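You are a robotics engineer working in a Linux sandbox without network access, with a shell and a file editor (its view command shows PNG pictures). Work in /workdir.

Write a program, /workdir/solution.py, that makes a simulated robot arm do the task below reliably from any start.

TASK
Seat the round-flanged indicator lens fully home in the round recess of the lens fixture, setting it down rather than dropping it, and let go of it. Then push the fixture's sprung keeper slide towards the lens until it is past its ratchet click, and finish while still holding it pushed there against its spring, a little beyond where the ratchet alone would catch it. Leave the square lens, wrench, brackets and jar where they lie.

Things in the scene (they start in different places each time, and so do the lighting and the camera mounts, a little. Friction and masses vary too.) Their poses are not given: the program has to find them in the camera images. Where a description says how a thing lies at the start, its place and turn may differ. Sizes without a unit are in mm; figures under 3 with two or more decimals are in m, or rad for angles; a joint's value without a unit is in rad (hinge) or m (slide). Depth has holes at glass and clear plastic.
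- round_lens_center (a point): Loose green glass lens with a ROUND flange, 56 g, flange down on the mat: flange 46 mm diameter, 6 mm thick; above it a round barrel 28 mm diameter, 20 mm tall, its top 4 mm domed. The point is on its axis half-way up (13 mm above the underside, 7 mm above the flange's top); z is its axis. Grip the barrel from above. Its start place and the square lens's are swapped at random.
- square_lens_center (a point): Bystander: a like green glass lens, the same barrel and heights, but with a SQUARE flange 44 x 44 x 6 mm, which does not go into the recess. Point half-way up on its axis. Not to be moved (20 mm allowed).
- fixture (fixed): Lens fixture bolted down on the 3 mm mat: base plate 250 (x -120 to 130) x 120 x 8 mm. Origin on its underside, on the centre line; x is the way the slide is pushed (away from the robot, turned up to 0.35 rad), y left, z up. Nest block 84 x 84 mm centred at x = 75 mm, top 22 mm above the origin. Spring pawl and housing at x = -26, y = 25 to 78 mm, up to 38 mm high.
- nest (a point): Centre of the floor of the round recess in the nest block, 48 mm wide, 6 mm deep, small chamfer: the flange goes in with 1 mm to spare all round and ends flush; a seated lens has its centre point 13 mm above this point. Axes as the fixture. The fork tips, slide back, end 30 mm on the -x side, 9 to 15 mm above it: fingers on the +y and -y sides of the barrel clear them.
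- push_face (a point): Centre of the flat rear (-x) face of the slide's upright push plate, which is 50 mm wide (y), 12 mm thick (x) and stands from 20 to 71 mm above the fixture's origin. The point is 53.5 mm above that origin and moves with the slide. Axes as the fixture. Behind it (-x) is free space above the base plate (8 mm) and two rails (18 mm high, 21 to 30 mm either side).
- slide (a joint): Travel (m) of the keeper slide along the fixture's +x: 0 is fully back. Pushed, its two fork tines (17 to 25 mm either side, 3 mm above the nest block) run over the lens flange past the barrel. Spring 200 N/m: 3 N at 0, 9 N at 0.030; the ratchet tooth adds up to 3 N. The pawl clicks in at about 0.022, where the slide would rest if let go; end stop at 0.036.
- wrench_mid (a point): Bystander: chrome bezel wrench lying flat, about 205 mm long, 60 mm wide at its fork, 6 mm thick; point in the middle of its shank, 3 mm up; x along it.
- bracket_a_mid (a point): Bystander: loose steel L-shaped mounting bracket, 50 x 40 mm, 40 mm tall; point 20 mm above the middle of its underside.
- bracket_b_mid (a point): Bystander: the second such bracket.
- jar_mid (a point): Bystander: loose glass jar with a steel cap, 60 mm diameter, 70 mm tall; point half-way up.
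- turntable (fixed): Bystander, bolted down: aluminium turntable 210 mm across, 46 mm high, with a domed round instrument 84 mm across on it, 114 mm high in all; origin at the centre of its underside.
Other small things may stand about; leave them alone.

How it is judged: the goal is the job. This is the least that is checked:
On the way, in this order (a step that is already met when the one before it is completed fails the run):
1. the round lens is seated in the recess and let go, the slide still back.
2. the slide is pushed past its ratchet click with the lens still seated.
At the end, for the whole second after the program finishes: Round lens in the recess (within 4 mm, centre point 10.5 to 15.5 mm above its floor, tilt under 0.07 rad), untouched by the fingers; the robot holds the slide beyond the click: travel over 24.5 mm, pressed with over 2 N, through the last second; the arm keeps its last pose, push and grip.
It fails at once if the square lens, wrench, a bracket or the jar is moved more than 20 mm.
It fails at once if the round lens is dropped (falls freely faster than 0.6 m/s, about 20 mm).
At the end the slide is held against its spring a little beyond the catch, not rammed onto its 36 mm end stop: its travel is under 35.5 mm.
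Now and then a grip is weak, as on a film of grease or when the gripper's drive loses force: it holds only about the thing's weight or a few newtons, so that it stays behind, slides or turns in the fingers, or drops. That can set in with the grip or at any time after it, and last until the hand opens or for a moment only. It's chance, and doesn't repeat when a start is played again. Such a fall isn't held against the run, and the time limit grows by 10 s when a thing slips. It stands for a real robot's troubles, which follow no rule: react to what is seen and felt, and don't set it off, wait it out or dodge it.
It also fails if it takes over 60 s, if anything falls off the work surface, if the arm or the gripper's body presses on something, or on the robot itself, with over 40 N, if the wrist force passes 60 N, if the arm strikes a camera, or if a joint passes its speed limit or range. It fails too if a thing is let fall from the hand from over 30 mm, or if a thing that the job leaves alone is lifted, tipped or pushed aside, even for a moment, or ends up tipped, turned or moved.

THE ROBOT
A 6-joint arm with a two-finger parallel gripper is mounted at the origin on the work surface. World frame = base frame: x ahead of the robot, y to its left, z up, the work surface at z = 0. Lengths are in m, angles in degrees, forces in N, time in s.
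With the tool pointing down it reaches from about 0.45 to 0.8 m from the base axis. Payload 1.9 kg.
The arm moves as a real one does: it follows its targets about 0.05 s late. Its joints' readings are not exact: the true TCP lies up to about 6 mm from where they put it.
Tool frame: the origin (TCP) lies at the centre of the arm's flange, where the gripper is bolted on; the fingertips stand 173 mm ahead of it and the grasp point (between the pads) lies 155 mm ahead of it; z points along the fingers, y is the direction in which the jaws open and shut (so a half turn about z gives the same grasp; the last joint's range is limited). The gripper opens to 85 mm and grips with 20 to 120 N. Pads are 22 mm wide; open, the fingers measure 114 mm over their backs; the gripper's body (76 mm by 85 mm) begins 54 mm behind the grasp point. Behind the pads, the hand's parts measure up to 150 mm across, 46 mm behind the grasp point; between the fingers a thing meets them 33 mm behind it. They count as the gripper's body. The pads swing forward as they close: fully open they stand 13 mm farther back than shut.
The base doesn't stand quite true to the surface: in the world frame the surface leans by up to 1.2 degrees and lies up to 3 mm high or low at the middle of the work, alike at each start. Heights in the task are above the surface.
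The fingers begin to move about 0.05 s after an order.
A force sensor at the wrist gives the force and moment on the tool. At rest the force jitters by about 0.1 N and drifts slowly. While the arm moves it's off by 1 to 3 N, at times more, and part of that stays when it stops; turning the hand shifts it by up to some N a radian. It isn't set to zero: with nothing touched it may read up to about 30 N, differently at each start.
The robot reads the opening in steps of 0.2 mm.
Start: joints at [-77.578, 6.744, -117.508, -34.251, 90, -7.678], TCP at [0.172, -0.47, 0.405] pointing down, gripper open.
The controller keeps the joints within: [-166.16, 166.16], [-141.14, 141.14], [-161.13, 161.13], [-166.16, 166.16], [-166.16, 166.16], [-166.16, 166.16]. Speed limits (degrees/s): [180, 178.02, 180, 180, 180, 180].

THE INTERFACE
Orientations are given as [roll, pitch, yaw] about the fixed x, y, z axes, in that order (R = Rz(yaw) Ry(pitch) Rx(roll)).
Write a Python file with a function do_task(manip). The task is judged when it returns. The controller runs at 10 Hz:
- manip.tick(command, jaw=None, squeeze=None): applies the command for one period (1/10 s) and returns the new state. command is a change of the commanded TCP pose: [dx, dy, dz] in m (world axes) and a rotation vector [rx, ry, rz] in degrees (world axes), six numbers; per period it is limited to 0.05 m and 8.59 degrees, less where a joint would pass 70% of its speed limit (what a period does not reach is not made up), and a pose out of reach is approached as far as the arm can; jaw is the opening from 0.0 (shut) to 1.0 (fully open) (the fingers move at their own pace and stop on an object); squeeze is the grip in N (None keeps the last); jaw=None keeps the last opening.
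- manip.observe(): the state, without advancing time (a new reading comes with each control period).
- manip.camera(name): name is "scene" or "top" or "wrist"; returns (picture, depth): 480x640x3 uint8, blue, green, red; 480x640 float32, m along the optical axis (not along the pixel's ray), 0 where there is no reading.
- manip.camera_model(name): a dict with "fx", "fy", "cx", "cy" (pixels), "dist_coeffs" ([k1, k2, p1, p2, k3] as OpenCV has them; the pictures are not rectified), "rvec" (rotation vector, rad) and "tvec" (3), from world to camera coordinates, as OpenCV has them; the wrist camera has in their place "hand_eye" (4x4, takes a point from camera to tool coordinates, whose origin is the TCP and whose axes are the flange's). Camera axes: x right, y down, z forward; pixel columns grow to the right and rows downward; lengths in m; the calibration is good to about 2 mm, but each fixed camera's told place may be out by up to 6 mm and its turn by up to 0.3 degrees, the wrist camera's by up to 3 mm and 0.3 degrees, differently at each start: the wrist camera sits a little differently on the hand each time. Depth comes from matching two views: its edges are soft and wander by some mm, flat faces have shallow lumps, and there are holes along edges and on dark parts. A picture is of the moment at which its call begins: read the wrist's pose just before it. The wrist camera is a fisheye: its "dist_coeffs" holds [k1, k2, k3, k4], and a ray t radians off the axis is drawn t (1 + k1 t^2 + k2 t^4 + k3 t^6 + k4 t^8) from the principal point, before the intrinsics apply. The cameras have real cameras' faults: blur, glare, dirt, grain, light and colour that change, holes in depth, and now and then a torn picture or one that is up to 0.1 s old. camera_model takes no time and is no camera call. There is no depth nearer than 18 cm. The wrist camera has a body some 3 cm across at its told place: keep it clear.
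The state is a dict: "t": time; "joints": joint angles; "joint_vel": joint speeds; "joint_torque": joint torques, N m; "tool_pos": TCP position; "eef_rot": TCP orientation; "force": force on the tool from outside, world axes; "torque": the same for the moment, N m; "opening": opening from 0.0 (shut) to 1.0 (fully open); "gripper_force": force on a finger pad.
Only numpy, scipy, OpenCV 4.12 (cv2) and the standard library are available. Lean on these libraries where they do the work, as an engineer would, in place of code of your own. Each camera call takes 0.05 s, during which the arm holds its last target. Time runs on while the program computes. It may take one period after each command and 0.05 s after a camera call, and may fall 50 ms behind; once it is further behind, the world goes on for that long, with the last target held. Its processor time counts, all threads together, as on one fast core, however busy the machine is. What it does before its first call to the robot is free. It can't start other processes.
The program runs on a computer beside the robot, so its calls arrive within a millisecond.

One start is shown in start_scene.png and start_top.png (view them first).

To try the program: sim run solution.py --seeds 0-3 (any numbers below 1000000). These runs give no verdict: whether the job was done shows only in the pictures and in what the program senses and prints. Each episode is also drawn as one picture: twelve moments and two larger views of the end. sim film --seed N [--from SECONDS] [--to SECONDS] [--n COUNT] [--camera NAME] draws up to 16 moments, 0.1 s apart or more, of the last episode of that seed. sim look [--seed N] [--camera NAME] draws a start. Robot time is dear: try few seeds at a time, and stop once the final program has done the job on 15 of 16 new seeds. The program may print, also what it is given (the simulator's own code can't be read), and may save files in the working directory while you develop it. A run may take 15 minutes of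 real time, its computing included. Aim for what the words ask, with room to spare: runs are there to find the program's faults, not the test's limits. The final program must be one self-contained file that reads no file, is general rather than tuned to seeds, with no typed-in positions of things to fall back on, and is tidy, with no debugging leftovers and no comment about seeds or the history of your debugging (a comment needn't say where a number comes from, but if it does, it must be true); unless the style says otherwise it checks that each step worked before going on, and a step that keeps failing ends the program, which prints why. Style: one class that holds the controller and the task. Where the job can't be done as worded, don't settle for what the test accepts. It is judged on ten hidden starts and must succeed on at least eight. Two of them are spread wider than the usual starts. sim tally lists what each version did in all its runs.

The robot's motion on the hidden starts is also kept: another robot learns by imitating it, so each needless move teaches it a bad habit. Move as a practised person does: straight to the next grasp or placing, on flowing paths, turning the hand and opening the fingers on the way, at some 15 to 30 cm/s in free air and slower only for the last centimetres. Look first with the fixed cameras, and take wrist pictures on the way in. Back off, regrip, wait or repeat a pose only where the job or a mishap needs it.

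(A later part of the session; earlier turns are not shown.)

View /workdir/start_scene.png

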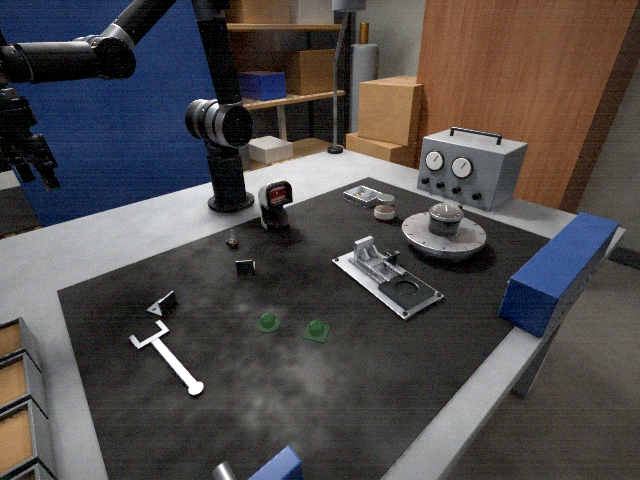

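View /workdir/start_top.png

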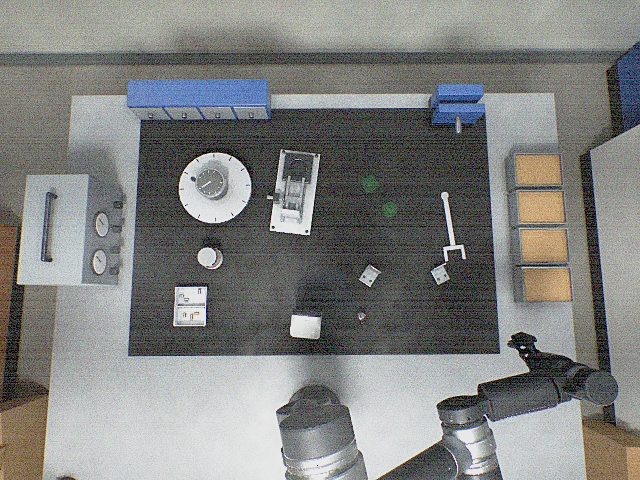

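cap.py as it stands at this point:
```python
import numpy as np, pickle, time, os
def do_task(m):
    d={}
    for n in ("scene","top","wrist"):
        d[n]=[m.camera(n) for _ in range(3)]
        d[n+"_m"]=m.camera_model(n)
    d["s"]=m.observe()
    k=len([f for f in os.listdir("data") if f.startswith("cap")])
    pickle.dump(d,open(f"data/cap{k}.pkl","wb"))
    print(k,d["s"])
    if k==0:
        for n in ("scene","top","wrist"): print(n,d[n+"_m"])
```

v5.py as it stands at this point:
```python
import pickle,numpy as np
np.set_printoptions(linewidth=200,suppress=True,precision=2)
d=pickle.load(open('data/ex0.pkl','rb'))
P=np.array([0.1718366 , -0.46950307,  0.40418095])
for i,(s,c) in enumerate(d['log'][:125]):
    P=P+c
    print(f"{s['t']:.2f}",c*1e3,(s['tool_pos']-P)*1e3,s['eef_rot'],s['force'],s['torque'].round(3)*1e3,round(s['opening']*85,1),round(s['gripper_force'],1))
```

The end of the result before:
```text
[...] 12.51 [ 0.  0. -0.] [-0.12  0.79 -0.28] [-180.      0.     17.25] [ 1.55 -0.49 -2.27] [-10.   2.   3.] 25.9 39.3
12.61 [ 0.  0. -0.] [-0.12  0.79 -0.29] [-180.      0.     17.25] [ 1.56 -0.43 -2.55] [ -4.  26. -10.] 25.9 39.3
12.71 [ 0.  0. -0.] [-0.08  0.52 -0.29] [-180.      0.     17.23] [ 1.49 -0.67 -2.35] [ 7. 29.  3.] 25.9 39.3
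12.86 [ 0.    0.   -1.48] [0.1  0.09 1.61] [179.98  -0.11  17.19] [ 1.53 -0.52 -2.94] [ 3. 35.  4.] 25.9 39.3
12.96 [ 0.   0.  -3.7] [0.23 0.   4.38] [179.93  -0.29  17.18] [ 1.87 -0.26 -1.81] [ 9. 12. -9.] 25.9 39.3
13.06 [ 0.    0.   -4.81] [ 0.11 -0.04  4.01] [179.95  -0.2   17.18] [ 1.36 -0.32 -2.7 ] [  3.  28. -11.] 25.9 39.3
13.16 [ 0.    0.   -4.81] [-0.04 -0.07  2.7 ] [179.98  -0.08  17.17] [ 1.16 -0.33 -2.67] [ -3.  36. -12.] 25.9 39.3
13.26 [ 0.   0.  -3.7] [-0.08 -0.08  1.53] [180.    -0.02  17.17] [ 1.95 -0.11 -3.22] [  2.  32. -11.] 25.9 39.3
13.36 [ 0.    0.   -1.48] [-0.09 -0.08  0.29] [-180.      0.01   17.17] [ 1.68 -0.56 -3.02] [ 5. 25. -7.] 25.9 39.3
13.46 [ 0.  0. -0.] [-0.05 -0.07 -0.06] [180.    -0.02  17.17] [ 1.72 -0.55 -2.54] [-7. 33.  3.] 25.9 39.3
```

```bash
cd /workdir; cat > solution.py <<'E'
"""Seat the round lens in the fixture's recess, then push and hold the keeper slide.

The top camera finds the lenses and the fixture roughly. The wrist camera refines both on the
way in; it also measures the lens in the hand, so that its own mounting error cancels. The wrist
force tells when the lens is down and where the slide is met. Units: m, rad, N, s.
"""
from types import SimpleNamespace

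import cv2
import numpy as np
from scipy.ndimage import gaussian_filter1d
from scipy.spatial.transform import Rotation

MM = 1e-3
UP = np.array([0.0, 0.0, 1.0])

# Robot
PERIOD = 0.1
TIP = 173 * MM                  # flange to fingertips
STROKE = 85 * MM
PAD_HALF_WIDTH = 11 * MM
SQUEEZE = 40.0
APPROACH_GAP = 56 * MM
RELEASE_GAP = 44 * MM
CRUISE = 0.28
ACCELERATION = 0.7
BRAKING_RATE = 3.0              # speed allowed per metre still to go

# Lens: heights above its underside
FLANGE_RADIUS = 23 * MM
LENS_HEIGHT = 26 * MM
LENS_RINGS = np.array([(0, 23), (6, 23), (22, 14), (25, 7)]) * MM      # height, radius
GRIP_HEIGHT = 10.5 * MM         # of the fingertips
BARREL_GAP = (22 * MM, 32 * MM)

# Fixture, in its own frame
NEST = np.array([75, 0, 16]) * MM
RECESS_RADIUS = 24 * MM
RECESS_DEPTH = 6 * MM
PLATE_TOP = 71 * MM             # of the push plate
PUSH_FACE_X = -76 * MM          # slide back
PUSH_HEIGHT = 47 * MM           # of the fingertips
HOLD_TRAVEL = 30 * MM
FIXTURE_BOXES = np.array([      # x from, x to, y from, y to, top; lowest first
    (-120, 130, -60, 60, 8), (-95, 33, 21, 30, 18), (-95, 33, -30, -21, 18),
    (33, 117, -42, 42, 22), (-20, 45, 17, 25, 31), (-20, 45, -25, -17, 31),
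    (-70, -15, -25, 25, 32), (-38, -14, 25, 60, 36), (-76, -64, -25, 25, 71)]) * MM
FIXTURE_EDGES = [               # from, to, height, normal, +1 where the inside is the brighter
    ((130, -52), (130, 52), 8, (1, 0), 1), ((30, 60), (124, 60), 8, (0, 1), 1),
    ((30, -60), (124, -60), 8, (0, -1), 1), ((40, 42), (110, 42), 22, (0, 1), -1),
    ((40, -42), (110, -42), 22, (0, -1), -1)]

# Height map of the surface within reach
CELL = 3 * MM
MAP_CORNER = np.array([0.2, -0.55])
MAP_SHAPE = (230, 366)


class StepFailed(Exception):
    """A step could not be completed; the message says why."""


class LensTask:
    def __init__(self, manip):
        self.manip = manip
        self.models = {name: manip.camera_model(name) for name in ("top", "wrist")}
        self.rays = {"top": self.pixel_rays("top", 1), "wrist": self.pixel_rays("wrist", 6)}
        self.read(manip.observe())
        self.target = self.position.copy()      # commanded flange position
        self.target_rotation = Rotation.from_matrix(self.rotation)
        self.shift = np.zeros(3)                # correction to the path being followed
        self.heights = None                     # height map
        self.mat = None                         # a point of the mat
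        self.normal = UP                        # of the mat
        self.lens = None                        # centre of the round lens's underside
        self.square = None                      # the same for the square lens
        self.held = None                        # self.lens in the tool frame, while gripped
        self.origin = None                      # of the fixture
        self.yaw = None                         # of the fixture

    # ------------------------------------------------------------------ motion

    def read(self, state):
        self.state = state
        self.position = np.array(state["tool_pos"])
        self.rotation = Rotation.from_euler("xyz", state["eef_rot"], degrees=True).as_matrix()
        self.force = np.array(state["force"])
        self.gap = state["opening"] * STROKE

    def in_world(self, tool_point):
        return self.position + self.rotation @ tool_point

    def step(self, move=(0, 0, 0), turn=(0, 0, 0), gap=None):
        """Runs one control period."""
        self.target = self.target + move
        self.target_rotation = Rotation.from_rotvec(turn) * self.target_rotation
        jaw = None if gap is None else gap / STROKE
        self.read(self.manip.tick(np.r_[move, np.degrees(turn)], jaw, SQUEEZE))

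    @staticmethod
    def rounded_path(points, radii):
        """Returns a polyline with rounded corners, sampled each millimetre, and its arc length."""
        path = [points[0]]
        u = np.linspace(0, 1, 60)[:, None]
        for corner, after, radius in zip(points[1:-1], points[2:], radii):
            ends = []
            for other, share, cut in ((path[-1], 1.0, radius[0]), (after, 0.9, radius[1])):
                leg = other - corner
                ends.append(corner + leg * min(share, cut / (np.linalg.norm(leg) + 1e-9)))
            path.extend((1 - u) ** 2 * ends[0] + 2 * u * (1 - u) * corner + u ** 2 * ends[1])
        path = np.array(path + [points[-1]])
        arc = np.r_[0, np.cumsum(np.linalg.norm(np.diff(path, axis=0), axis=1))]
        even = np.linspace(0, arc[-1], int(arc[-1] / MM) + 3)
        return np.column_stack([np.interp(even, arc, axis) for axis in path.T]), even

    def glide(self, points, radii=(), yaw=None, end_speed=0.015, gap=None):
        """Moves the fingertips past points, yielding the distance left after each period.

        radii holds, for each corner, how far before and after it the path bends. The caller may
        change self.shift on the way: the rest of the path moves over by it, smoothly.
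        """
        path, arc = self.rounded_path([self.target - TIP * UP, *points], radii)
        length, spacing = arc[-1], arc[1] + 1e-9
        bend = np.gradient(np.gradient(path, spacing, axis=0), spacing, axis=0)
        bend = gaussian_filter1d(np.linalg.norm(bend, axis=1), 6)
        limit = np.minimum(CRUISE, np.sqrt(ACCELERATION / (bend + 1e-6)))
        limit = np.minimum(limit, end_speed + BRAKING_RATE * (length - arc))
        turn = np.zeros(3)
        if yaw is not None:
            goal = Rotation.from_euler("xyz", [np.pi, 0, yaw])
            turn = (goal * self.target_rotation.inv()).as_rotvec()
        turn_length = max(length - 0.1, 0.6 * length) + 1e-9
        limit = np.minimum(limit, 1.0 * turn_length / (np.linalg.norm(turn) + 1e-9))
        self.shift = np.zeros(3)
        shifted, done, turned, speed = np.zeros(3), 0.0, 0.0, 0.0
        while done < length:
            ahead = arc >= done
            speed = min(speed + ACCELERATION * PERIOD,
                        np.sqrt(limit[ahead] ** 2 + ACCELERATION * (arc[ahead] - done)).min())
            done = min(length, done + speed * PERIOD)
            shifted += self.capped(0.6 * (self.shift - shifted), 6 * MM)
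            point = np.array([np.interp(done, arc, axis) for axis in path.T])
            share = 0.5 - 0.5 * np.cos(np.pi * min(1.0, done / turn_length))
            self.step(point + shifted + TIP * UP - self.target, turn * (share - turned), gap)
            turned, gap = share, None
            yield length - done

    def go(self, *args, **kwargs):
        for _ in self.glide(*args, **kwargs):
            pass

    def set_gap(self, gap):
        """Opens or shuts the fingers and waits until they are there or have met something."""
        for count in range(12):
            before = self.gap
            self.step(gap=gap)
            gripping = gap < self.gap and self.state["gripper_force"] > 0.6 * SQUEEZE
            stalled = count > 0 and abs(self.gap - before) < 0.5 * MM
            if gripping or stalled or abs(self.gap - gap) < 3 * MM:
                return

    @staticmethod
    def capped(vector, size):
        return vector * min(1.0, size / (np.linalg.norm(vector) + 1e-12))

    # ------------------------------------------------------------------ cameras

    def intrinsics(self, name):
        m = self.models[name]
        matrix = np.array([[m["fx"], 0, m["cx"]], [0, m["fy"], m["cy"]], [0, 0, 1.0]])
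        return matrix, np.asarray(m["dist_coeffs"], float)

    def pixel_rays(self, name, stride):
        """Returns the rays, at unit depth, of every stride-th pixel."""
        pixels = np.mgrid[0:640:stride, 0:480:stride].T.astype(float)
        model = cv2.fisheye if name == "wrist" else cv2
        flat = model.undistortPoints(pixels.reshape(-1, 1, 2), *self.intrinsics(name))
        return np.dstack([flat.reshape(pixels.shape), np.ones(pixels.shape[:2])])

    def look(self, name="wrist"):
        """Takes a picture and returns it with the camera's pose."""
        model = self.models[name]
        if name == "wrist":
            self.read(self.manip.observe())
            hand_eye = np.asarray(model["hand_eye"])
            axes, eye = self.rotation @ hand_eye[:3, :3], self.in_world(hand_eye[:3, 3])
        else:
            axes = cv2.Rodrigues(np.asarray(model["rvec"], float))[0].T
            eye = -axes @ np.ravel(model["tvec"])
        picture, depth = self.manip.camera(name)
        blue, green, red = cv2.split(picture.astype(np.float32))
        return SimpleNamespace(name=name, axes=axes, eye=eye, depth=depth,
                               grey=(blue + green + red) / 3, green=green - (blue + red) / 2)

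    def sample(self, view, channel, points):
        """Returns a wrist picture's values at a grid of world points."""
        local = ((points - view.eye) @ view.axes).reshape(-1, 1, 3)
        pixels = cv2.fisheye.projectPoints(local, np.zeros(3), np.zeros(3),
                                           *self.intrinsics("wrist"))[0]
        pixels = pixels.reshape(*points.shape[:2], 2).astype(np.float32)
        return cv2.remap(channel, pixels, None, cv2.INTER_CUBIC)

    def cloud(self, view):
        """Returns the depth picture as world points, and which of them are readings."""
        rays = self.rays[view.name]
        stride = view.depth.shape[0] // rays.shape[0]
        depth = view.depth[::stride, ::stride]
        return view.eye + (rays * depth[..., None]) @ view.axes.T, depth > 0

    @staticmethod
    def fit_plane(points, near):
        """Returns the dominant level plane's point at near's x and y, and its normal."""
        terms = np.c_[points[:, :2] - near[:2], np.ones(len(points))]
        plane = np.array([0, 0, np.median(points[:, 2])])
        for band in (8 * MM, 4 * MM, 3 * MM, 2.5 * MM):
            inside = np.abs(terms @ plane - points[:, 2]) < band
            plane = np.linalg.lstsq(terms[inside], points[inside, 2], rcond=None)[0]
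        normal = np.r_[-plane[:2], 1.0]
        return np.r_[near[:2], plane[2]], normal / np.linalg.norm(normal)

    def on_mat(self, point):
        return np.r_[point[:2], self.mat[2] - (point[:2] - self.mat[:2]) @ self.normal[:2]]

    def surface_axes(self, yaw):
        """Returns the axes of a thing that lies on the mat, turned by yaw."""
        lean = Rotation.from_rotvec(np.cross(UP, self.normal))
        return (lean * Rotation.from_rotvec(yaw * UP)).as_matrix()

    def on_fixture(self, point):
        return self.origin + self.surface_axes(self.yaw) @ point

    def clear_of_hand(self, view, points, margin):
        """Tells which points the wrist camera sees in front of the fingers."""
        eye = (view.eye - self.position) @ self.rotation
        rays = (points - view.eye) @ self.rotation
        return eye[0] + rays[:, 0] * (TIP - eye[2]) / rays[:, 2] > PAD_HALF_WIDTH + margin

    def edge_offsets(self, view, channel, points, normals, signs, reach):
        """Returns how far along its normal each point's edge lies, and the edge's contrast."""
        spacing = max(0.25 * MM, reach / 24)
        along = np.arange(-reach - 2 * MM, reach + 2 * MM, spacing)
        profiles = self.sample(view, channel, points[:, None] + normals[:, None] * along[:, None])
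        slope = -signs[:, None] * gaussian_filter1d(profiles, 0.7 * MM / spacing, order=1)
        slope *= MM / spacing
        peak = np.argmax(np.where(np.abs(along) <= reach, slope, -np.inf), axis=1)
        left, top, right = (slope[np.arange(len(points)), peak + k] for k in (-1, 0, 1))
        between = np.clip(0.5 * (right - left) / np.maximum(2 * top - left - right, 1e-6), -1, 1)
        return along[peak] + between * spacing, top

    @staticmethod
    def robust_solve(terms, offsets, weights, scale, damping=0.0):
        """Solves terms @ x = offsets, ignoring outliers; returns x and the residuals."""
        residuals = np.zeros(len(offsets))
        for width in scale * np.array([8, 4, 2, 1, 1, 1]):
            weighted = terms.T * weights / (1 + (residuals / width) ** 2) ** 2
            normal = weighted @ terms + np.diag(np.zeros(terms.shape[1]) + damping + 1e-9)
            solution = np.linalg.solve(normal, weighted @ offsets)
            residuals = offsets - terms @ solution
        return solution, residuals

    # ------------------------------------------------------------------ finding things

    def survey(self):
        """Finds the mat, the fixture and both lenses with the top camera."""
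        for _ in range(4):
            view = self.look("top")
            points, valid = self.cloud(view)
            cells = np.rint((points[..., :2] - MAP_CORNER) / CELL).astype(int)
            mapped = ((cells >= 0) & (cells < MAP_SHAPE)).all(axis=2) & valid
            low = points[mapped & (np.abs(points[..., 2]) < 0.025)][::12]
            self.mat, self.normal = self.fit_plane(low, low.mean(axis=0))
            index = np.ravel_multi_index(cells[mapped].T, MAP_SHAPE)
            total, count = (
                cv2.GaussianBlur(np.bincount(index, values, np.prod(MAP_SHAPE))
                                 .reshape(MAP_SHAPE).astype(np.float32), (0, 0), 0.7)
                for values in ((points[mapped] - self.mat) @ self.normal, None))
            self.heights = total / (count + 1e-3)
            if self.survey_lenses(view) and self.survey_fixture():
                return
        raise StepFailed("the top camera does not show the fixture and the two lenses")

    def survey_lenses(self, view):
        """Glass leaves a hole in depth: of the green, lens-sized holes, one is rounder."""
        holes = cv2.medianBlur((view.depth == 0).astype(np.uint8), 3)
        _, labels, stats, _ = cv2.connectedComponentsWithStats(holes, connectivity=4)
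        found = []
        for label in np.flatnonzero((stats[:, 4] > 100) & (stats[:, 4] < 600)):
            inside = labels == label
            rays = self.rays["top"][inside] @ view.axes.T
            ranges = ((self.mat - view.eye) @ self.normal + 4 * MM) / (rays @ self.normal)
            points = view.eye + rays * ranges[:, None]
            centre = points.mean(axis=0)
            spread = (points - centre) @ [1, 1j, 0]
            radius = np.sqrt(2 * np.mean(np.abs(spread) ** 2))
            squareness = np.abs(np.mean(spread ** 4)) / np.mean(np.abs(spread) ** 4)
            greenness = view.green[inside].mean() - np.median(view.green[::8, ::8])
            if 20 * MM < radius < 30 * MM and greenness > 6:
                found.append((greenness, squareness + radius / (10 * MM), self.on_mat(centre)))
        if len(found) < 2:
            return False
        greenest = sorted(found, key=lambda lens: -lens[0])[:2]
        self.lens, self.square = (lens[2] for lens in sorted(greenest, key=lambda lens: lens[1]))
        cv2.circle(self.heights, self.cell(self.square), int(FLANGE_RADIUS / CELL), LENS_HEIGHT, -1)
        return True

    def survey_fixture(self):
        """Matches the fixture's relief against the height map, coarsely and then finely."""
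        def match(heights, cell, yaws):
            half = int(0.15 / cell)
            grid = np.mgrid[-half:half + 1, -half:half + 1] * cell
            results = []
            for yaw in yaws:
                x = grid[0] * np.cos(yaw) + grid[1] * np.sin(yaw)
                y = grid[1] * np.cos(yaw) - grid[0] * np.sin(yaw)
                relief = np.minimum(self.fixture_relief(x, y), 0.06).astype(np.float32)
                mask = ((np.abs(x - 5 * MM) < 0.135) & (np.abs(y) < 0.07)).astype(np.float32)
                misfit = cv2.matchTemplate(heights, relief, cv2.TM_SQDIFF, mask=mask)
                least, _, place, _ = cv2.minMaxLoc(misfit / np.sum(mask * relief ** 2))
                results.append((least, yaw, (np.array(place[::-1]) + half) * cell))
            return min(results, key=lambda result: result[0])

        heights = np.clip(self.heights, 0, 0.06)
        coarse = cv2.resize(heights, None, fx=0.5, fy=0.5, interpolation=cv2.INTER_AREA)
        yaw = match(coarse, 2 * CELL, np.arange(-0.7, 0.71, 0.1))[1]
        misfit, self.yaw, place = match(heights, CELL, yaw + np.arange(-0.075, 0.08, 0.025))
        self.origin = self.on_mat(MAP_CORNER + place)
        return misfit < 0.25

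    @staticmethod
    def fixture_relief(x, y):
        relief = np.zeros(np.shape(x))
        for x_from, x_to, y_from, y_to, top in FIXTURE_BOXES:
            relief[(x > x_from) & (x < x_to) & (y > y_from) & (y < y_to)] = top
        relief[np.hypot(x - NEST[0], y) < RECESS_RADIUS] = NEST[2]
        return relief

    @staticmethod
    def cell(point):
        return tuple(int(k) for k in np.rint((point[:2] - MAP_CORNER) / CELL)[::-1])

    def highest(self, start, end, radius):
        """Returns the height of the tallest thing within radius of a line."""
        mask = np.zeros(MAP_SHAPE, np.uint8)
        cv2.line(mask, self.cell(start), self.cell(end), 1, int(2 * radius / CELL))
        return float(np.max(self.heights * mask))

    def see_mat(self, view, near):
        """Returns the mat's point and normal from wrist depth, or None."""
        points, valid = self.cloud(view)
        offsets = points - self.on_mat(near)
        valid &= (np.linalg.norm(offsets[..., :2], axis=2) < 0.15) & (np.abs(offsets[..., 2]) < 0.04)
        return self.fit_plane(points[valid], near) if valid.sum() > 150 else None

    def spot_lens(self, view, near, reach):
        """Returns the centre of the best lens-sized green patch within reach, or None."""
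        spacing = 2.5 * MM
        half = int((reach + 0.035) / spacing)
        grid = np.mgrid[-half:half + 1, -half:half + 1, 0:1][..., 0].transpose(1, 2, 0) * spacing
        green = self.sample(view, cv2.blur(view.green, (3, 3)), near + grid + 6 * MM * UP)
        radii = np.hypot(*np.mgrid[-13:14, -13:14]) * spacing
        disc, ring = radii < FLANGE_RADIUS, (radii > FLANGE_RADIUS + 3 * MM) & (radii < 0.033)
        score = cv2.filter2D(green, -1, disc / disc.sum() - ring / ring.sum())
        score[np.linalg.norm(grid, axis=2) > reach] = 0
        score[np.linalg.norm((near + grid - self.square)[..., :2], axis=2) < 0.035] = 0
        best = np.unravel_index(np.argmax(score), score.shape)
        return near + grid[best] if score[best] > 5 else None

    def fit_lens(self, view, centre, gripped=False):
        """Fits the round lens's outline at centre's height; returns the new centre, or None."""
        angles = np.linspace(0, 2 * np.pi, 90, endpoint=False)
        normals = np.c_[np.cos(angles), np.sin(angles), 0 * angles] @ self.surface_axes(0).T
        for reach in (6 * MM, 2.5 * MM):
            rings = (centre + LENS_RINGS[:, :1, None] * self.normal
                     + LENS_RINGS[:, 1:, None] * normals)
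            rays = rings - view.eye
            outermost = np.argmax((rays * normals).sum(axis=2) / -(rays @ self.normal), axis=0)
            points = rings[outermost, np.arange(len(angles))]
            seen = self.clear_of_hand(view, points, 1 * MM) | (not gripped)
            if seen.sum() < 15:
                return None
            offsets, contrast = self.edge_offsets(view, view.green, points[seen], normals[seen],
                                                  np.ones(seen.sum()), reach)
            move, residuals = self.robust_solve(normals[seen, :2], offsets, contrast > 1, reach / 5)
            centre = centre + np.r_[move, 0]
        good = (np.abs(residuals) < 0.9 * MM) & (contrast > 1)
        return centre if good.mean() > 0.6 else None

    def fit_fixture(self, view):
        """Fits the edges of the base plate and the nest block; returns origin and yaw, or None."""
        model = np.vstack([np.c_[np.linspace(start, end, 36) * MM,
                                 np.tile([top * MM, *normal, 0, sign], (36, 1))]
                           for start, end, top, normal, sign in FIXTURE_EDGES])
        edge = np.repeat(np.arange(len(FIXTURE_EDGES)), 36)
        origin, yaw = self.origin, self.yaw
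        for reach in (14 * MM, 5 * MM, 2 * MM):
            axes = self.surface_axes(yaw)
            points, normals = origin + model[:, :3] @ axes.T, model[:, 3:6] @ axes.T
            seen = self.clear_of_hand(view, points, 4 * MM)
            if seen.sum() < 60:
                return None
            points, normals, signs = points[seen], normals[seen], model[seen, 6]
            offsets, contrast = self.edge_offsets(view, view.grey, points, normals, signs, reach)
            rays, nest = points - view.eye, origin + axes @ NEST
            # The unknowns: x, y, z, the turn about the nest, and how far bright parts bloom.
            terms = np.c_[normals[:, :2], (rays * normals).sum(axis=1) / -rays[:, 2],
                          np.cross(points - nest, normals)[:, 2] / 0.05, signs]
            change, residuals = self.robust_solve(terms, offsets, np.clip(contrast / 8, 0, 1),
                                                  reach / 5, [0, 0, 0.01, 0, 1])
            yaw += change[3] / 0.05
            origin = nest + change[:3] - self.surface_axes(yaw) @ NEST
        good = (np.abs(residuals) < 0.6 * MM) & (contrast > 2)
        support = np.bincount(edge[seen][good], minlength=len(FIXTURE_EDGES))
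        return (origin, yaw) if support[:3].min() >= 8 and good.mean() > 0.55 else None
E
cat > t1.py <<'E'
import pickle,time,numpy as np
from solution import *
np.set_printoptions(linewidth=200,suppress=True,precision=2)
class Fake:
    def __init__(s,d): s.d=d;s.st=d['s'];s.k=0
    def camera_model(s,n): return s.d[n+'_m']
    def observe(s): return s.st
    def camera(s,n): return s.w if n=='wrist' else s.d[n][s.k]
for k in range(8):
  for j in range(3):
    f=Fake(pickle.load(open(f'data/cap{k}.pkl','rb')));f.k=j;t0=time.process_time();T=LensTask(f);t1=time.process_time();T.survey()
    print(k,T.lens*1e3,T.square*1e3,T.origin*1e3,round(T.yaw,3),round(t1-t0,3),round(time.process_time()-t1,3))
f=Fake(pickle.load(open(f'data/cap1.pkl','rb')));T=LensTask(f);T.survey()
d=pickle.load(open('data/ex0.pkl','rb'))
for tag,s,im,dp in d['pics']:
    f.st=s;f.w=(im,dp);t0=time.process_time();v=T.look()
    if tag.startswith('lens'):
        r=T.see_mat(v,T.lens)
        if r: T.mat,T.normal=r
        c=T.spot_lens(v,T.on_mat(T.lens),.03);T.lens=T.fit_lens(v,c);print(tag,r and (r[0]*1e3,np.degrees(r[1][:2])),c*1e3,T.lens*1e3,end='')
    else:
        if tag=='grip':
            T.lens=T.fit_lens(v,T.spot_lens(v,T.lens,.02),True);T.held=(T.lens-T.position)@T.rotation;T.origin=T.on_mat(T.origin)
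        c=T.fit_lens(v,T.in_world(T.held),True);print(tag,c is not None and (c-T.position)@T.rotation*1e3,end=' ')
        r=T.fit_fixture(v);m=T.see_mat(v,T.origin)
        if r: T.origin,T.yaw=r;print(T.on_fixture(NEST)*1e3,round(T.yaw,4),end=' ')
        if m: print((m[0][2]-(T.on_fixture(NEST)-m[0])[:2]@m[1][:2])*1e3+16,np.degrees(m[1][:2]),end='')
    print(' t',round(time.process_time()-t0,3))
E
OMP_NUM_THREADS=1 python3 t1.py
```

```text
0 [ 607.22 -186.25    3.29] [ 499.21 -232.54    2.46] [488.   119.     3.14] -0.35 0.038 0.103
0 [ 607.2  -186.24    3.34] [ 499.14 -232.45    2.53] [488.   119.     3.28] -0.35 0.031 0.095
0 [ 607.21 -186.25    3.3 ] [ 499.2  -232.53    2.52] [488.   119.     3.17] -0.35 0.033 0.09
1 [ 676.16 -189.09    1.08] [ 468.15 -261.62   -0.61] [566.    89.     2.15] 0.325 0.029 0.089
1 [ 676.16 -189.09    1.08] [ 468.13 -261.6    -0.48] [563.    89.     2.17] 0.325 0.025 0.091
1 [ 676.14 -189.08    1.14] [ 468.14 -261.62   -0.58] [566.    89.     2.28] 0.325 0.026 0.092
2 [ 685.4  -222.03    3.97] [ 471.26 -251.27    2.59] [506.   119.     1.85] 0.05 0.026 0.09
2 [ 685.44 -222.06    3.82] [ 471.26 -251.28    2.54] [506.   119.     1.72] 0.05 0.024 0.091
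2 [ 685.43 -222.05    3.84] [ 471.27 -251.29    2.47] [506.   119.     1.84] 0.05 0.024 0.089
3 [ 580.85 -186.71   -2.32] [ 521.93 -253.27   -2.65] [515.    5.   -2.5] -0.3 0.025 0.087
3 [ 580.87 -186.72   -2.39] [ 521.95 -253.29   -2.74] [515.    5.   -2.6] -0.3 0.023 0.089
3 [ 580.85 -186.71   -2.3 ] [ 521.93 -253.27   -2.61] [515.    5.   -2.5] -0.3 0.024 0.085
4 [ 615.48 -128.47    5.4 ] [ 528.63 -248.79    4.29] [560.   140.     5.26] -0.3 0.024 0.086
4 [ 615.56 -128.6     5.36] [ 528.63 -248.8     4.28] [560.   140.     5.23] -0.275 0.024 0.087
4 [ 615.38 -128.43    5.34] [ 528.63 -248.8     4.24] [560.   137.     5.24] -0.275 0.025 0.093
5 [ 484.89 -272.83    2.69] [ 652.9  -250.38    3.95] [557.    59.     2.18] -0.075 0.025 0.093
5 [ 484.91 -272.85    2.58] [ 652.93 -250.4     3.85] [557.    59.     2.08] -0.075 0.026 0.095
5 [ 484.88 -272.81    2.78] [ 652.89 -250.37    3.99] [557.    59.     2.16] -0.075 0.026 0.092
6 [ 509.14 -254.96   -2.16] [ 582.01 -197.36   -1.64] [593.   116.    -1.15] -0.175 0.026 0.095
6 [ 509.19 -255.08   -2.18] [ 581.82 -197.49   -1.64] [593.   116.    -1.08] -0.175 0.026 0.1
6 [ 509.16 -254.98   -2.27] [ 582.04 -197.37   -1.75] [593.   116.    -1.35] -0.175 0.027 0.095
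7 [ 566.99 -295.27   -2.05] [ 449.39 -215.63   -3.31] [605.    20.    -1.59] -0.2 0.026 0.093
7 [ 567.   -295.27   -2.06] [ 449.39 -215.62   -3.27] [605.    20.    -1.58] -0.2 0.026 0.096
7 [ 566.98 -295.25   -1.97] [ 449.32 -215.51   -3.22] [605.    20.    -1.59] -0.2 0.024 0.093
lens150 (array([ 676.16, -189.09,    8.3 ]), array([-0.73,  0.03])) [ 681.16 -199.09    8.3 ] [ 679.98 -198.17    8.3 ] t 0.006
lens90 (array([ 679.98, -198.17,    8.4 ]), array([-0.76, -0.  ])) [ 679.98 -198.17    8.4 ] [ 680.02 -198.34    8.4 ] t 0.005
lens50 (array([ 680.02, -198.34,    8.44]), array([-0.88, -0.06])) [ 680.02 -198.34    8.44] [ 680.24 -198.48    8.44] t 0.005
lens34 None [ 680.24 -198.48    8.44] [ 680.47 -198.19    8.44] t 0.005
grip [  0.37  -2.11 181.27]  t 0.009
lift [ -0.1   -2.33 181.27] 23.98844291007412 [-0.92 -0.06] t 0.007
side [ -0.48  -2.12 181.27] [639.39 103.68  23.14] 0.3014 23.95783488898613 [-0.81 -0.18] t 0.007
side2 [ -0.83  -2.52 181.27] [638.55 103.86  22.36] 0.3035 23.85032217980624 [-0.79 -0.17] t 0.007
n120 [ -0.67  -2.18 181.27] [638.93 103.72  23.79] 0.3068 23.764475885857728 [-0.72 -0.23] t 0.007
n90 [ -0.58  -2.29 181.27] [638.6  103.65  22.97] 0.3052 23.87715984841767 [-0.78 -0.21] t 0.006
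n70 [ -0.44  -2.2  181.27] [639.08 103.81  24.19] 0.3056 23.77532949637366 [-0.77 -0.19] t 0.006
n60 [ -0.36  -2.18 181.27] [639.19 103.95  24.78] 0.3051 23.874866041487337 [-0.72 -0.18] t 0.006
back [ -0.14  -2.49 181.27] [637.23 101.33  29.28] 0.303 23.547079739331387 [-0.75 -0.17] t 0.008
```

```bash
cd /workdir; cat > t2.py <<'E'
exec(open('t1.py').read().split('for k in range(8)')[0])
f=Fake(pickle.load(open(f'data/cap1.pkl','rb')));T=LensTask(f);T.survey()
d=pickle.load(open('data/ex0.pkl','rb'))
orig=T.robust_solve;last=[]
def rs(*a,**k):
    r=orig(*a,**k);last[:]=[a,r];return r
T.robust_solve=rs
ims=[]
for tag,s,im,dp in d['pics'][:6]+d['pics'][10:12]:
    f.st=s;f.w=(im,dp);v=T.look()
    g=not tag.startswith('lens')
    if not g:
        r=T.see_mat(v,T.lens)
        if r: T.mat,T.normal=r
    if tag in('lift','n70','n60'): c=T.fit_lens(v,T.in_world(T.held),True)
    else: c=T.lens=T.fit_lens(v,T.spot_lens(v,T.on_mat(T.lens),.03),g);T.held=(c-T.position)@T.rotation
    n=last[0][0];r=last[1][1];a=np.degrees(np.arctan2(n[:,1],n[:,0])-.3)%360
    print(tag,np.array([np.median(r[(a+15)%360//30==k]) if ((a+15)%360//30==k).any() else 9 for k in range(12)])*1e3)
    al=np.arange(18,30,.5)*1e-3;an=.3+np.linspace(-.3,.3,9);N=np.c_[np.cos(an),np.sin(an),0*an]
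    print('  ',T.sample(v,v.green,c+N[:,None]*al[:,None]).mean(0).round())
    print('  ',T.sample(v,v.grey,c+N[:,None]*al[:,None]).mean(0).round())
E
python3 t2.py
```

```text
lens150 [-0.33 -0.44  0.18  0.03 -0.32 -0.46 -0.03 -0.18 -0.11 -0.03 -0.02 -0.62]
   [32. 32. 32. 32. 31. 30. 29. 26. 22. 18. 13.  9.  7.  6.  4.  4.  3.  4.  4.  4.  4.  3.  3.  3.]
   [85. 86. 86. 86. 85. 84. 81. 78. 74. 69. 64. 61. 60. 60. 61. 61. 61. 61. 60. 60. 60. 60. 60. 60.]
lens90 [-0.65 -0.36  0.12  0.09 -0.69 -0.32 -0.34 -0.29  0.03 -0.    0.02 -0.32]
   [37. 37. 37. 36. 36. 35. 33. 30. 25. 20. 14. 11.  8.  6.  5.  5.  4.  4.  4.  4.  5.  5.  5.  5.]
   [92. 93. 93. 92. 91. 89. 85. 81. 75. 70. 66. 64. 63. 62. 63. 63. 62. 62. 62. 62. 62. 62. 62. 62.]
lens50 [-0.37 -0.06  0.12  0.38  0.08 -0.68 -0.69  0.14  0.06  0.54 -0.03 -0.56]
   [45. 44. 44. 43. 41. 40. 37. 34. 29. 23. 17. 12.  7.  4.  2.  3.  3.  2.  2.  3.  3.  3.  4.  4.]
   [112. 112. 111. 110. 108. 104.  98.  91.  80.  71.  65.  63.  60.  55.  53.  53.  54.  53.  54.  54.  55.  55.  55.  55.]
lens34 [-0.56 -0.36 -0.   -0.02 -0.02 -0.5  -0.42 -0.31 -0.1  -1.13 -0.23 -0.83]
   [43. 44. 43. 42. 40. 36. 32. 28. 23. 18. 13.  8.  5.  4.  3.  2.  3.  4.  5.  3.  2.  2.  2.  2.]
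   [110. 111. 109. 106. 103.  98.  92.  83.  74.  68.  64.  62.  59.  56.  56.  55.  54.  54.  56.  56.  55.  54.  54.  53.]
grip [  -0.3    -0.09    0.08 9000.   9000.   9000.   9000.   9000.   9000.   9000.      0.17    0.18]
   [33. 32. 33. 33. 32. 31. 29. 26. 21. 17. 13. 11.  8.  5.  3.  2.  2.  2.  2.  3.  3.  3.  3.  3.]
   [83. 83. 83. 84. 83. 81. 77. 72. 65. 59. 55. 54. 53. 52. 52. 53. 53. 53. 53. 54. 54. 54. 55. 54.]
lift [   0.18    0.04    0.01 9000.   9000.   9000.   9000.   9000.   9000.   9000.      0.3    -0.15]
   [35. 34. 34. 35. 35. 35. 33. 30. 27. 22. 18. 13.  9.  6.  4.  4.  3.  3.  3.  3.  4.  4.  3.  3.]
   [108. 108. 108. 109. 109. 108. 104.  99.  93.  86.  80.  78.  78.  79.  79.  79.  78.  78.  77.  77.  79.  80.  79.  79.]
n70 [  -0.36   -0.02    0.14 9000.   9000.   9000.   9000.   9000.   9000.   9000.      0.15   -0.01]
   [32. 33. 33. 33. 33. 33. 32. 30. 27. 25. 21. 18. 15. 13. 12. 12. 11. 10. 10. 10. 10. 10. 10. 10.]
   [139. 138. 137. 135. 135. 134. 133. 129. 123. 118. 115. 116. 120. 125. 128. 130. 131. 131. 130. 129. 129. 128. 127. 127.]
n60 [   0.23   -0.1     0.08 9000.   9000.   9000.   9000.   9000.   9000.   9000.     -0.08    0.25]
   [34. 34. 33. 34. 35. 34. 33. 31. 28. 25. 21. 18. 14. 11. 10.  9.  9.  9.  9.  9.  9.  9.  9. 10.]
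   [132. 131. 130. 130. 130. 129. 126. 122. 117. 111. 106. 105. 105. 106. 108. 110. 111. 112. 114. 115. 118. 120. 123. 126.]
```

```bash
cd /workdir; python3 - <<'E'
s=open('solution.py').read()
a=s.index("    def fit_lens");b=s.index("    def fit_fixture")
s=s[:a]+'''    def fit_lens(self, view, centre, gripped=False):
        """Fits the round flange's rim at centre's height; returns the new centre, or None."""
        angles = np.linspace(0, 2 * np.pi, 120, endpoint=False)
        circle = np.c_[np.cos(angles), np.sin(angles), 0 * angles] @ self.surface_axes(0).T
        for reach in (6 * MM, 2.5 * MM):
            points = centre + RIM_HEIGHT * self.normal + FLANGE_RADIUS * circle
            rays = points - view.eye
            past_barrel = points + rays / rays[:, 2:] * (BARREL_TOP - RIM_HEIGHT) - centre
            seen = np.linalg.norm(past_barrel[:, :2], axis=1) > BARREL_RADIUS + 3 * MM
            if gripped:
                seen &= self.clear_of_hand(view, points, 0)
            if seen.sum() < 20:
                return None
            offsets, contrast = self.edge_offsets(view, view.green, points[seen], circle[seen],
                                                  np.ones(seen.sum()), reach, 1.1 * MM)
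            move, residuals = self.robust_solve(circle[seen, :2], offsets, contrast > 1, reach / 3)
            centre = centre + np.r_[move, 0]
        good = (np.abs(residuals) < 0.9 * MM) & (contrast > 1)
        return centre if good.mean() > 0.65 else None

'''+s[b:]
s=s.replace("LENS_RINGS = np.array([(0, 23), (6, 23), (22, 14), (25, 7)]) * MM      # height, radius","RIM_HEIGHT = 3 * MM             # where the clear flange's edge shows\nBARREL_RADIUS = 14 * MM\nBARREL_TOP = 22 * MM")
s=s.replace("signs, reach):","signs, reach, blur):").replace("0.7 * MM / spacing","blur / spacing").replace("-reach - 2 * MM, reach + 2 * MM","-reach - 3 * MM, reach + 3 * MM")
s=s.replace("""self.edge_offsets(view, view.grey, points, normals, signs, reach)""","""self.edge_offsets(view, view.grey, points, normals, signs,
                                                  reach, 0.7 * MM)""")
open('solution.py','w').write(s)
s=open('t2.py').read()
s=s[:s.index("    al=np")]+"    print('    ',(c-T.position)@T.rotation*1e3,'' if g else (T.fit_lens(v,c,True)-c)*1e3)\n"
open('t2.py','w').write("import solution,sys;solution.RIM_HEIGHT=float(sys.argv[1])*1e-3\n"+s)
E
for h in 2 3 4; do echo $h; python3 t2.py $h; done
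```

```text
2
lens150 [   0.12    0.02    0.27    0.38    0.46    1.19 9000.      1.18    0.66    0.34    0.26    0.01]
     [  0.43  10.14 297.36] [ 0. -0.  0.]
lens90 [  -0.16    0.11    0.2     0.75    1.06 9000.   9000.   9000.      0.95    0.4     0.12    0.07]
     [  0.74  10.72 235.7 ] [-0. -0.  0.]
lens50 [   0.12    0.17    0.12    0.82    1.39 9000.   9000.   9000.      1.33    0.7     0.19   -0.27]
     [  1.79  10.44 195.61] [0.04 0.08 0.  ]
lens34 [  -0.12   -0.02    0.03    0.57    1.3  9000.   9000.   9000.      1.18    0.06    0.2     0.15]
     [  1.33   9.78 180.64] [ 0.05 -0.11  0.  ]
grip [  -0.22    0.09   -0.1  9000.   9000.   9000.   9000.   9000.   9000.   9000.      0.01    0.14]
     [  0.83  -2.04 181.27] 
lift [  -0.07   -0.04    0.12 9000.   9000.   9000.   9000.   9000.   9000.   9000.      0.08   -0.05]
     [  0.59  -2.14 181.27] 
n70 [  -0.08   -0.1     0.09 9000.   9000.   9000.   9000.   9000.   9000.   9000.      0.07    0.04]
     [  0.25  -1.94 181.27] 
n60 [   0.19   -0.13    0.07 9000.   9000.   9000.   9000.   9000.   9000.   9000.     -0.18    0.1 ]
     [  0.27  -1.98 181.27] 
3
lens150 [   0.19    0.06    0.25    0.3     0.29    0.97 9000.      0.76    0.5     0.19    0.25    0.03]
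     [  0.57  10.19 297.36] [-0. -0.  0.]
lens90 [  -0.12    0.12    0.13    0.64    0.86 9000.   9000.      1.      0.77    0.31    0.11    0.1 ]
     [  0.95  10.74 235.7 ] [0.   0.01 0.  ]
lens50 [   0.19    0.18    0.08    0.67    1.21 9000.   9000.   9000.      1.06    0.59    0.14   -0.19]
     [  2.05  10.49 195.61] [0.06 0.08 0.  ]
lens34 [  -0.06   -0.04   -0.01    0.46    1.03 9000.   9000.   9000.      1.09   -0.11    0.18    0.11]
     [  1.62   9.85 180.64] [ 0.05 -0.1   0.  ]
grip [  -0.19    0.1    -0.1  9000.   9000.   9000.   9000.   9000.   9000.   9000.      0.01    0.14]
     [  1.15  -1.92 181.27] 
lift [  -0.02   -0.03    0.1  9000.   9000.   9000.   9000.   9000.   9000.   9000.     -0.04   -0.01]
     [  0.9   -2.01 181.27] 
n70 [  -0.04   -0.07    0.04 9000.   9000.   9000.   9000.   9000.   9000.   9000.     -0.      0.07]
     [  0.57  -1.8  181.27] 
n60 [   0.21   -0.11   -0.   9000.   9000.   9000.   9000.   9000.   9000.   9000.     -0.23    0.09]
     [  0.59  -1.84 181.27] 
4
lens150 [   0.24    0.12    0.23    0.25    0.13    0.41 9000.      0.67    0.33    0.06    0.24    0.07]
     [  0.72  10.24 297.36] [-0. -0.  0.]
lens90 [  -0.06    0.13    0.05    0.49    0.64 9000.   9000.      0.68    0.62    0.2     0.12    0.15]
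     [  1.15  10.74 235.7 ] [0.01 0.02 0.  ]
lens50 [   0.26    0.2     0.04    0.59    0.99 9000.   9000.   9000.      0.89    0.42    0.09   -0.12]
     [  2.3   10.54 195.6 ] [0.08 0.11 0.  ]
lens34 [  -0.     -0.01   -0.03    0.27    0.74 9000.   9000.   9000.      0.85   -0.28    0.16    0.07]
     [  1.92   9.92 180.63] [ 0.07 -0.09  0.  ]
grip [  -0.16    0.07   -0.08 9000.   9000.   9000.   9000.   9000.   9000.   9000.     -0.02    0.12]
     [  1.46  -1.79 181.27] 
lift [   0.03   -0.02    0.05 9000.   9000.   9000.   9000.   9000.   9000.   9000.     -0.08    0.02]
     [  1.2   -1.88 181.27] 
n70 [   0.01   -0.05    0.02 9000.   9000.   9000.   9000.   9000.   9000.   9000.     -0.09    0.08]
     [  0.89  -1.66 181.27] 
n60 [   0.24   -0.11   -0.06 9000.   9000.   9000.   9000.   9000.   9000.   9000.     -0.29    0.08]
     [  0.9   -1.69 181.27]
```

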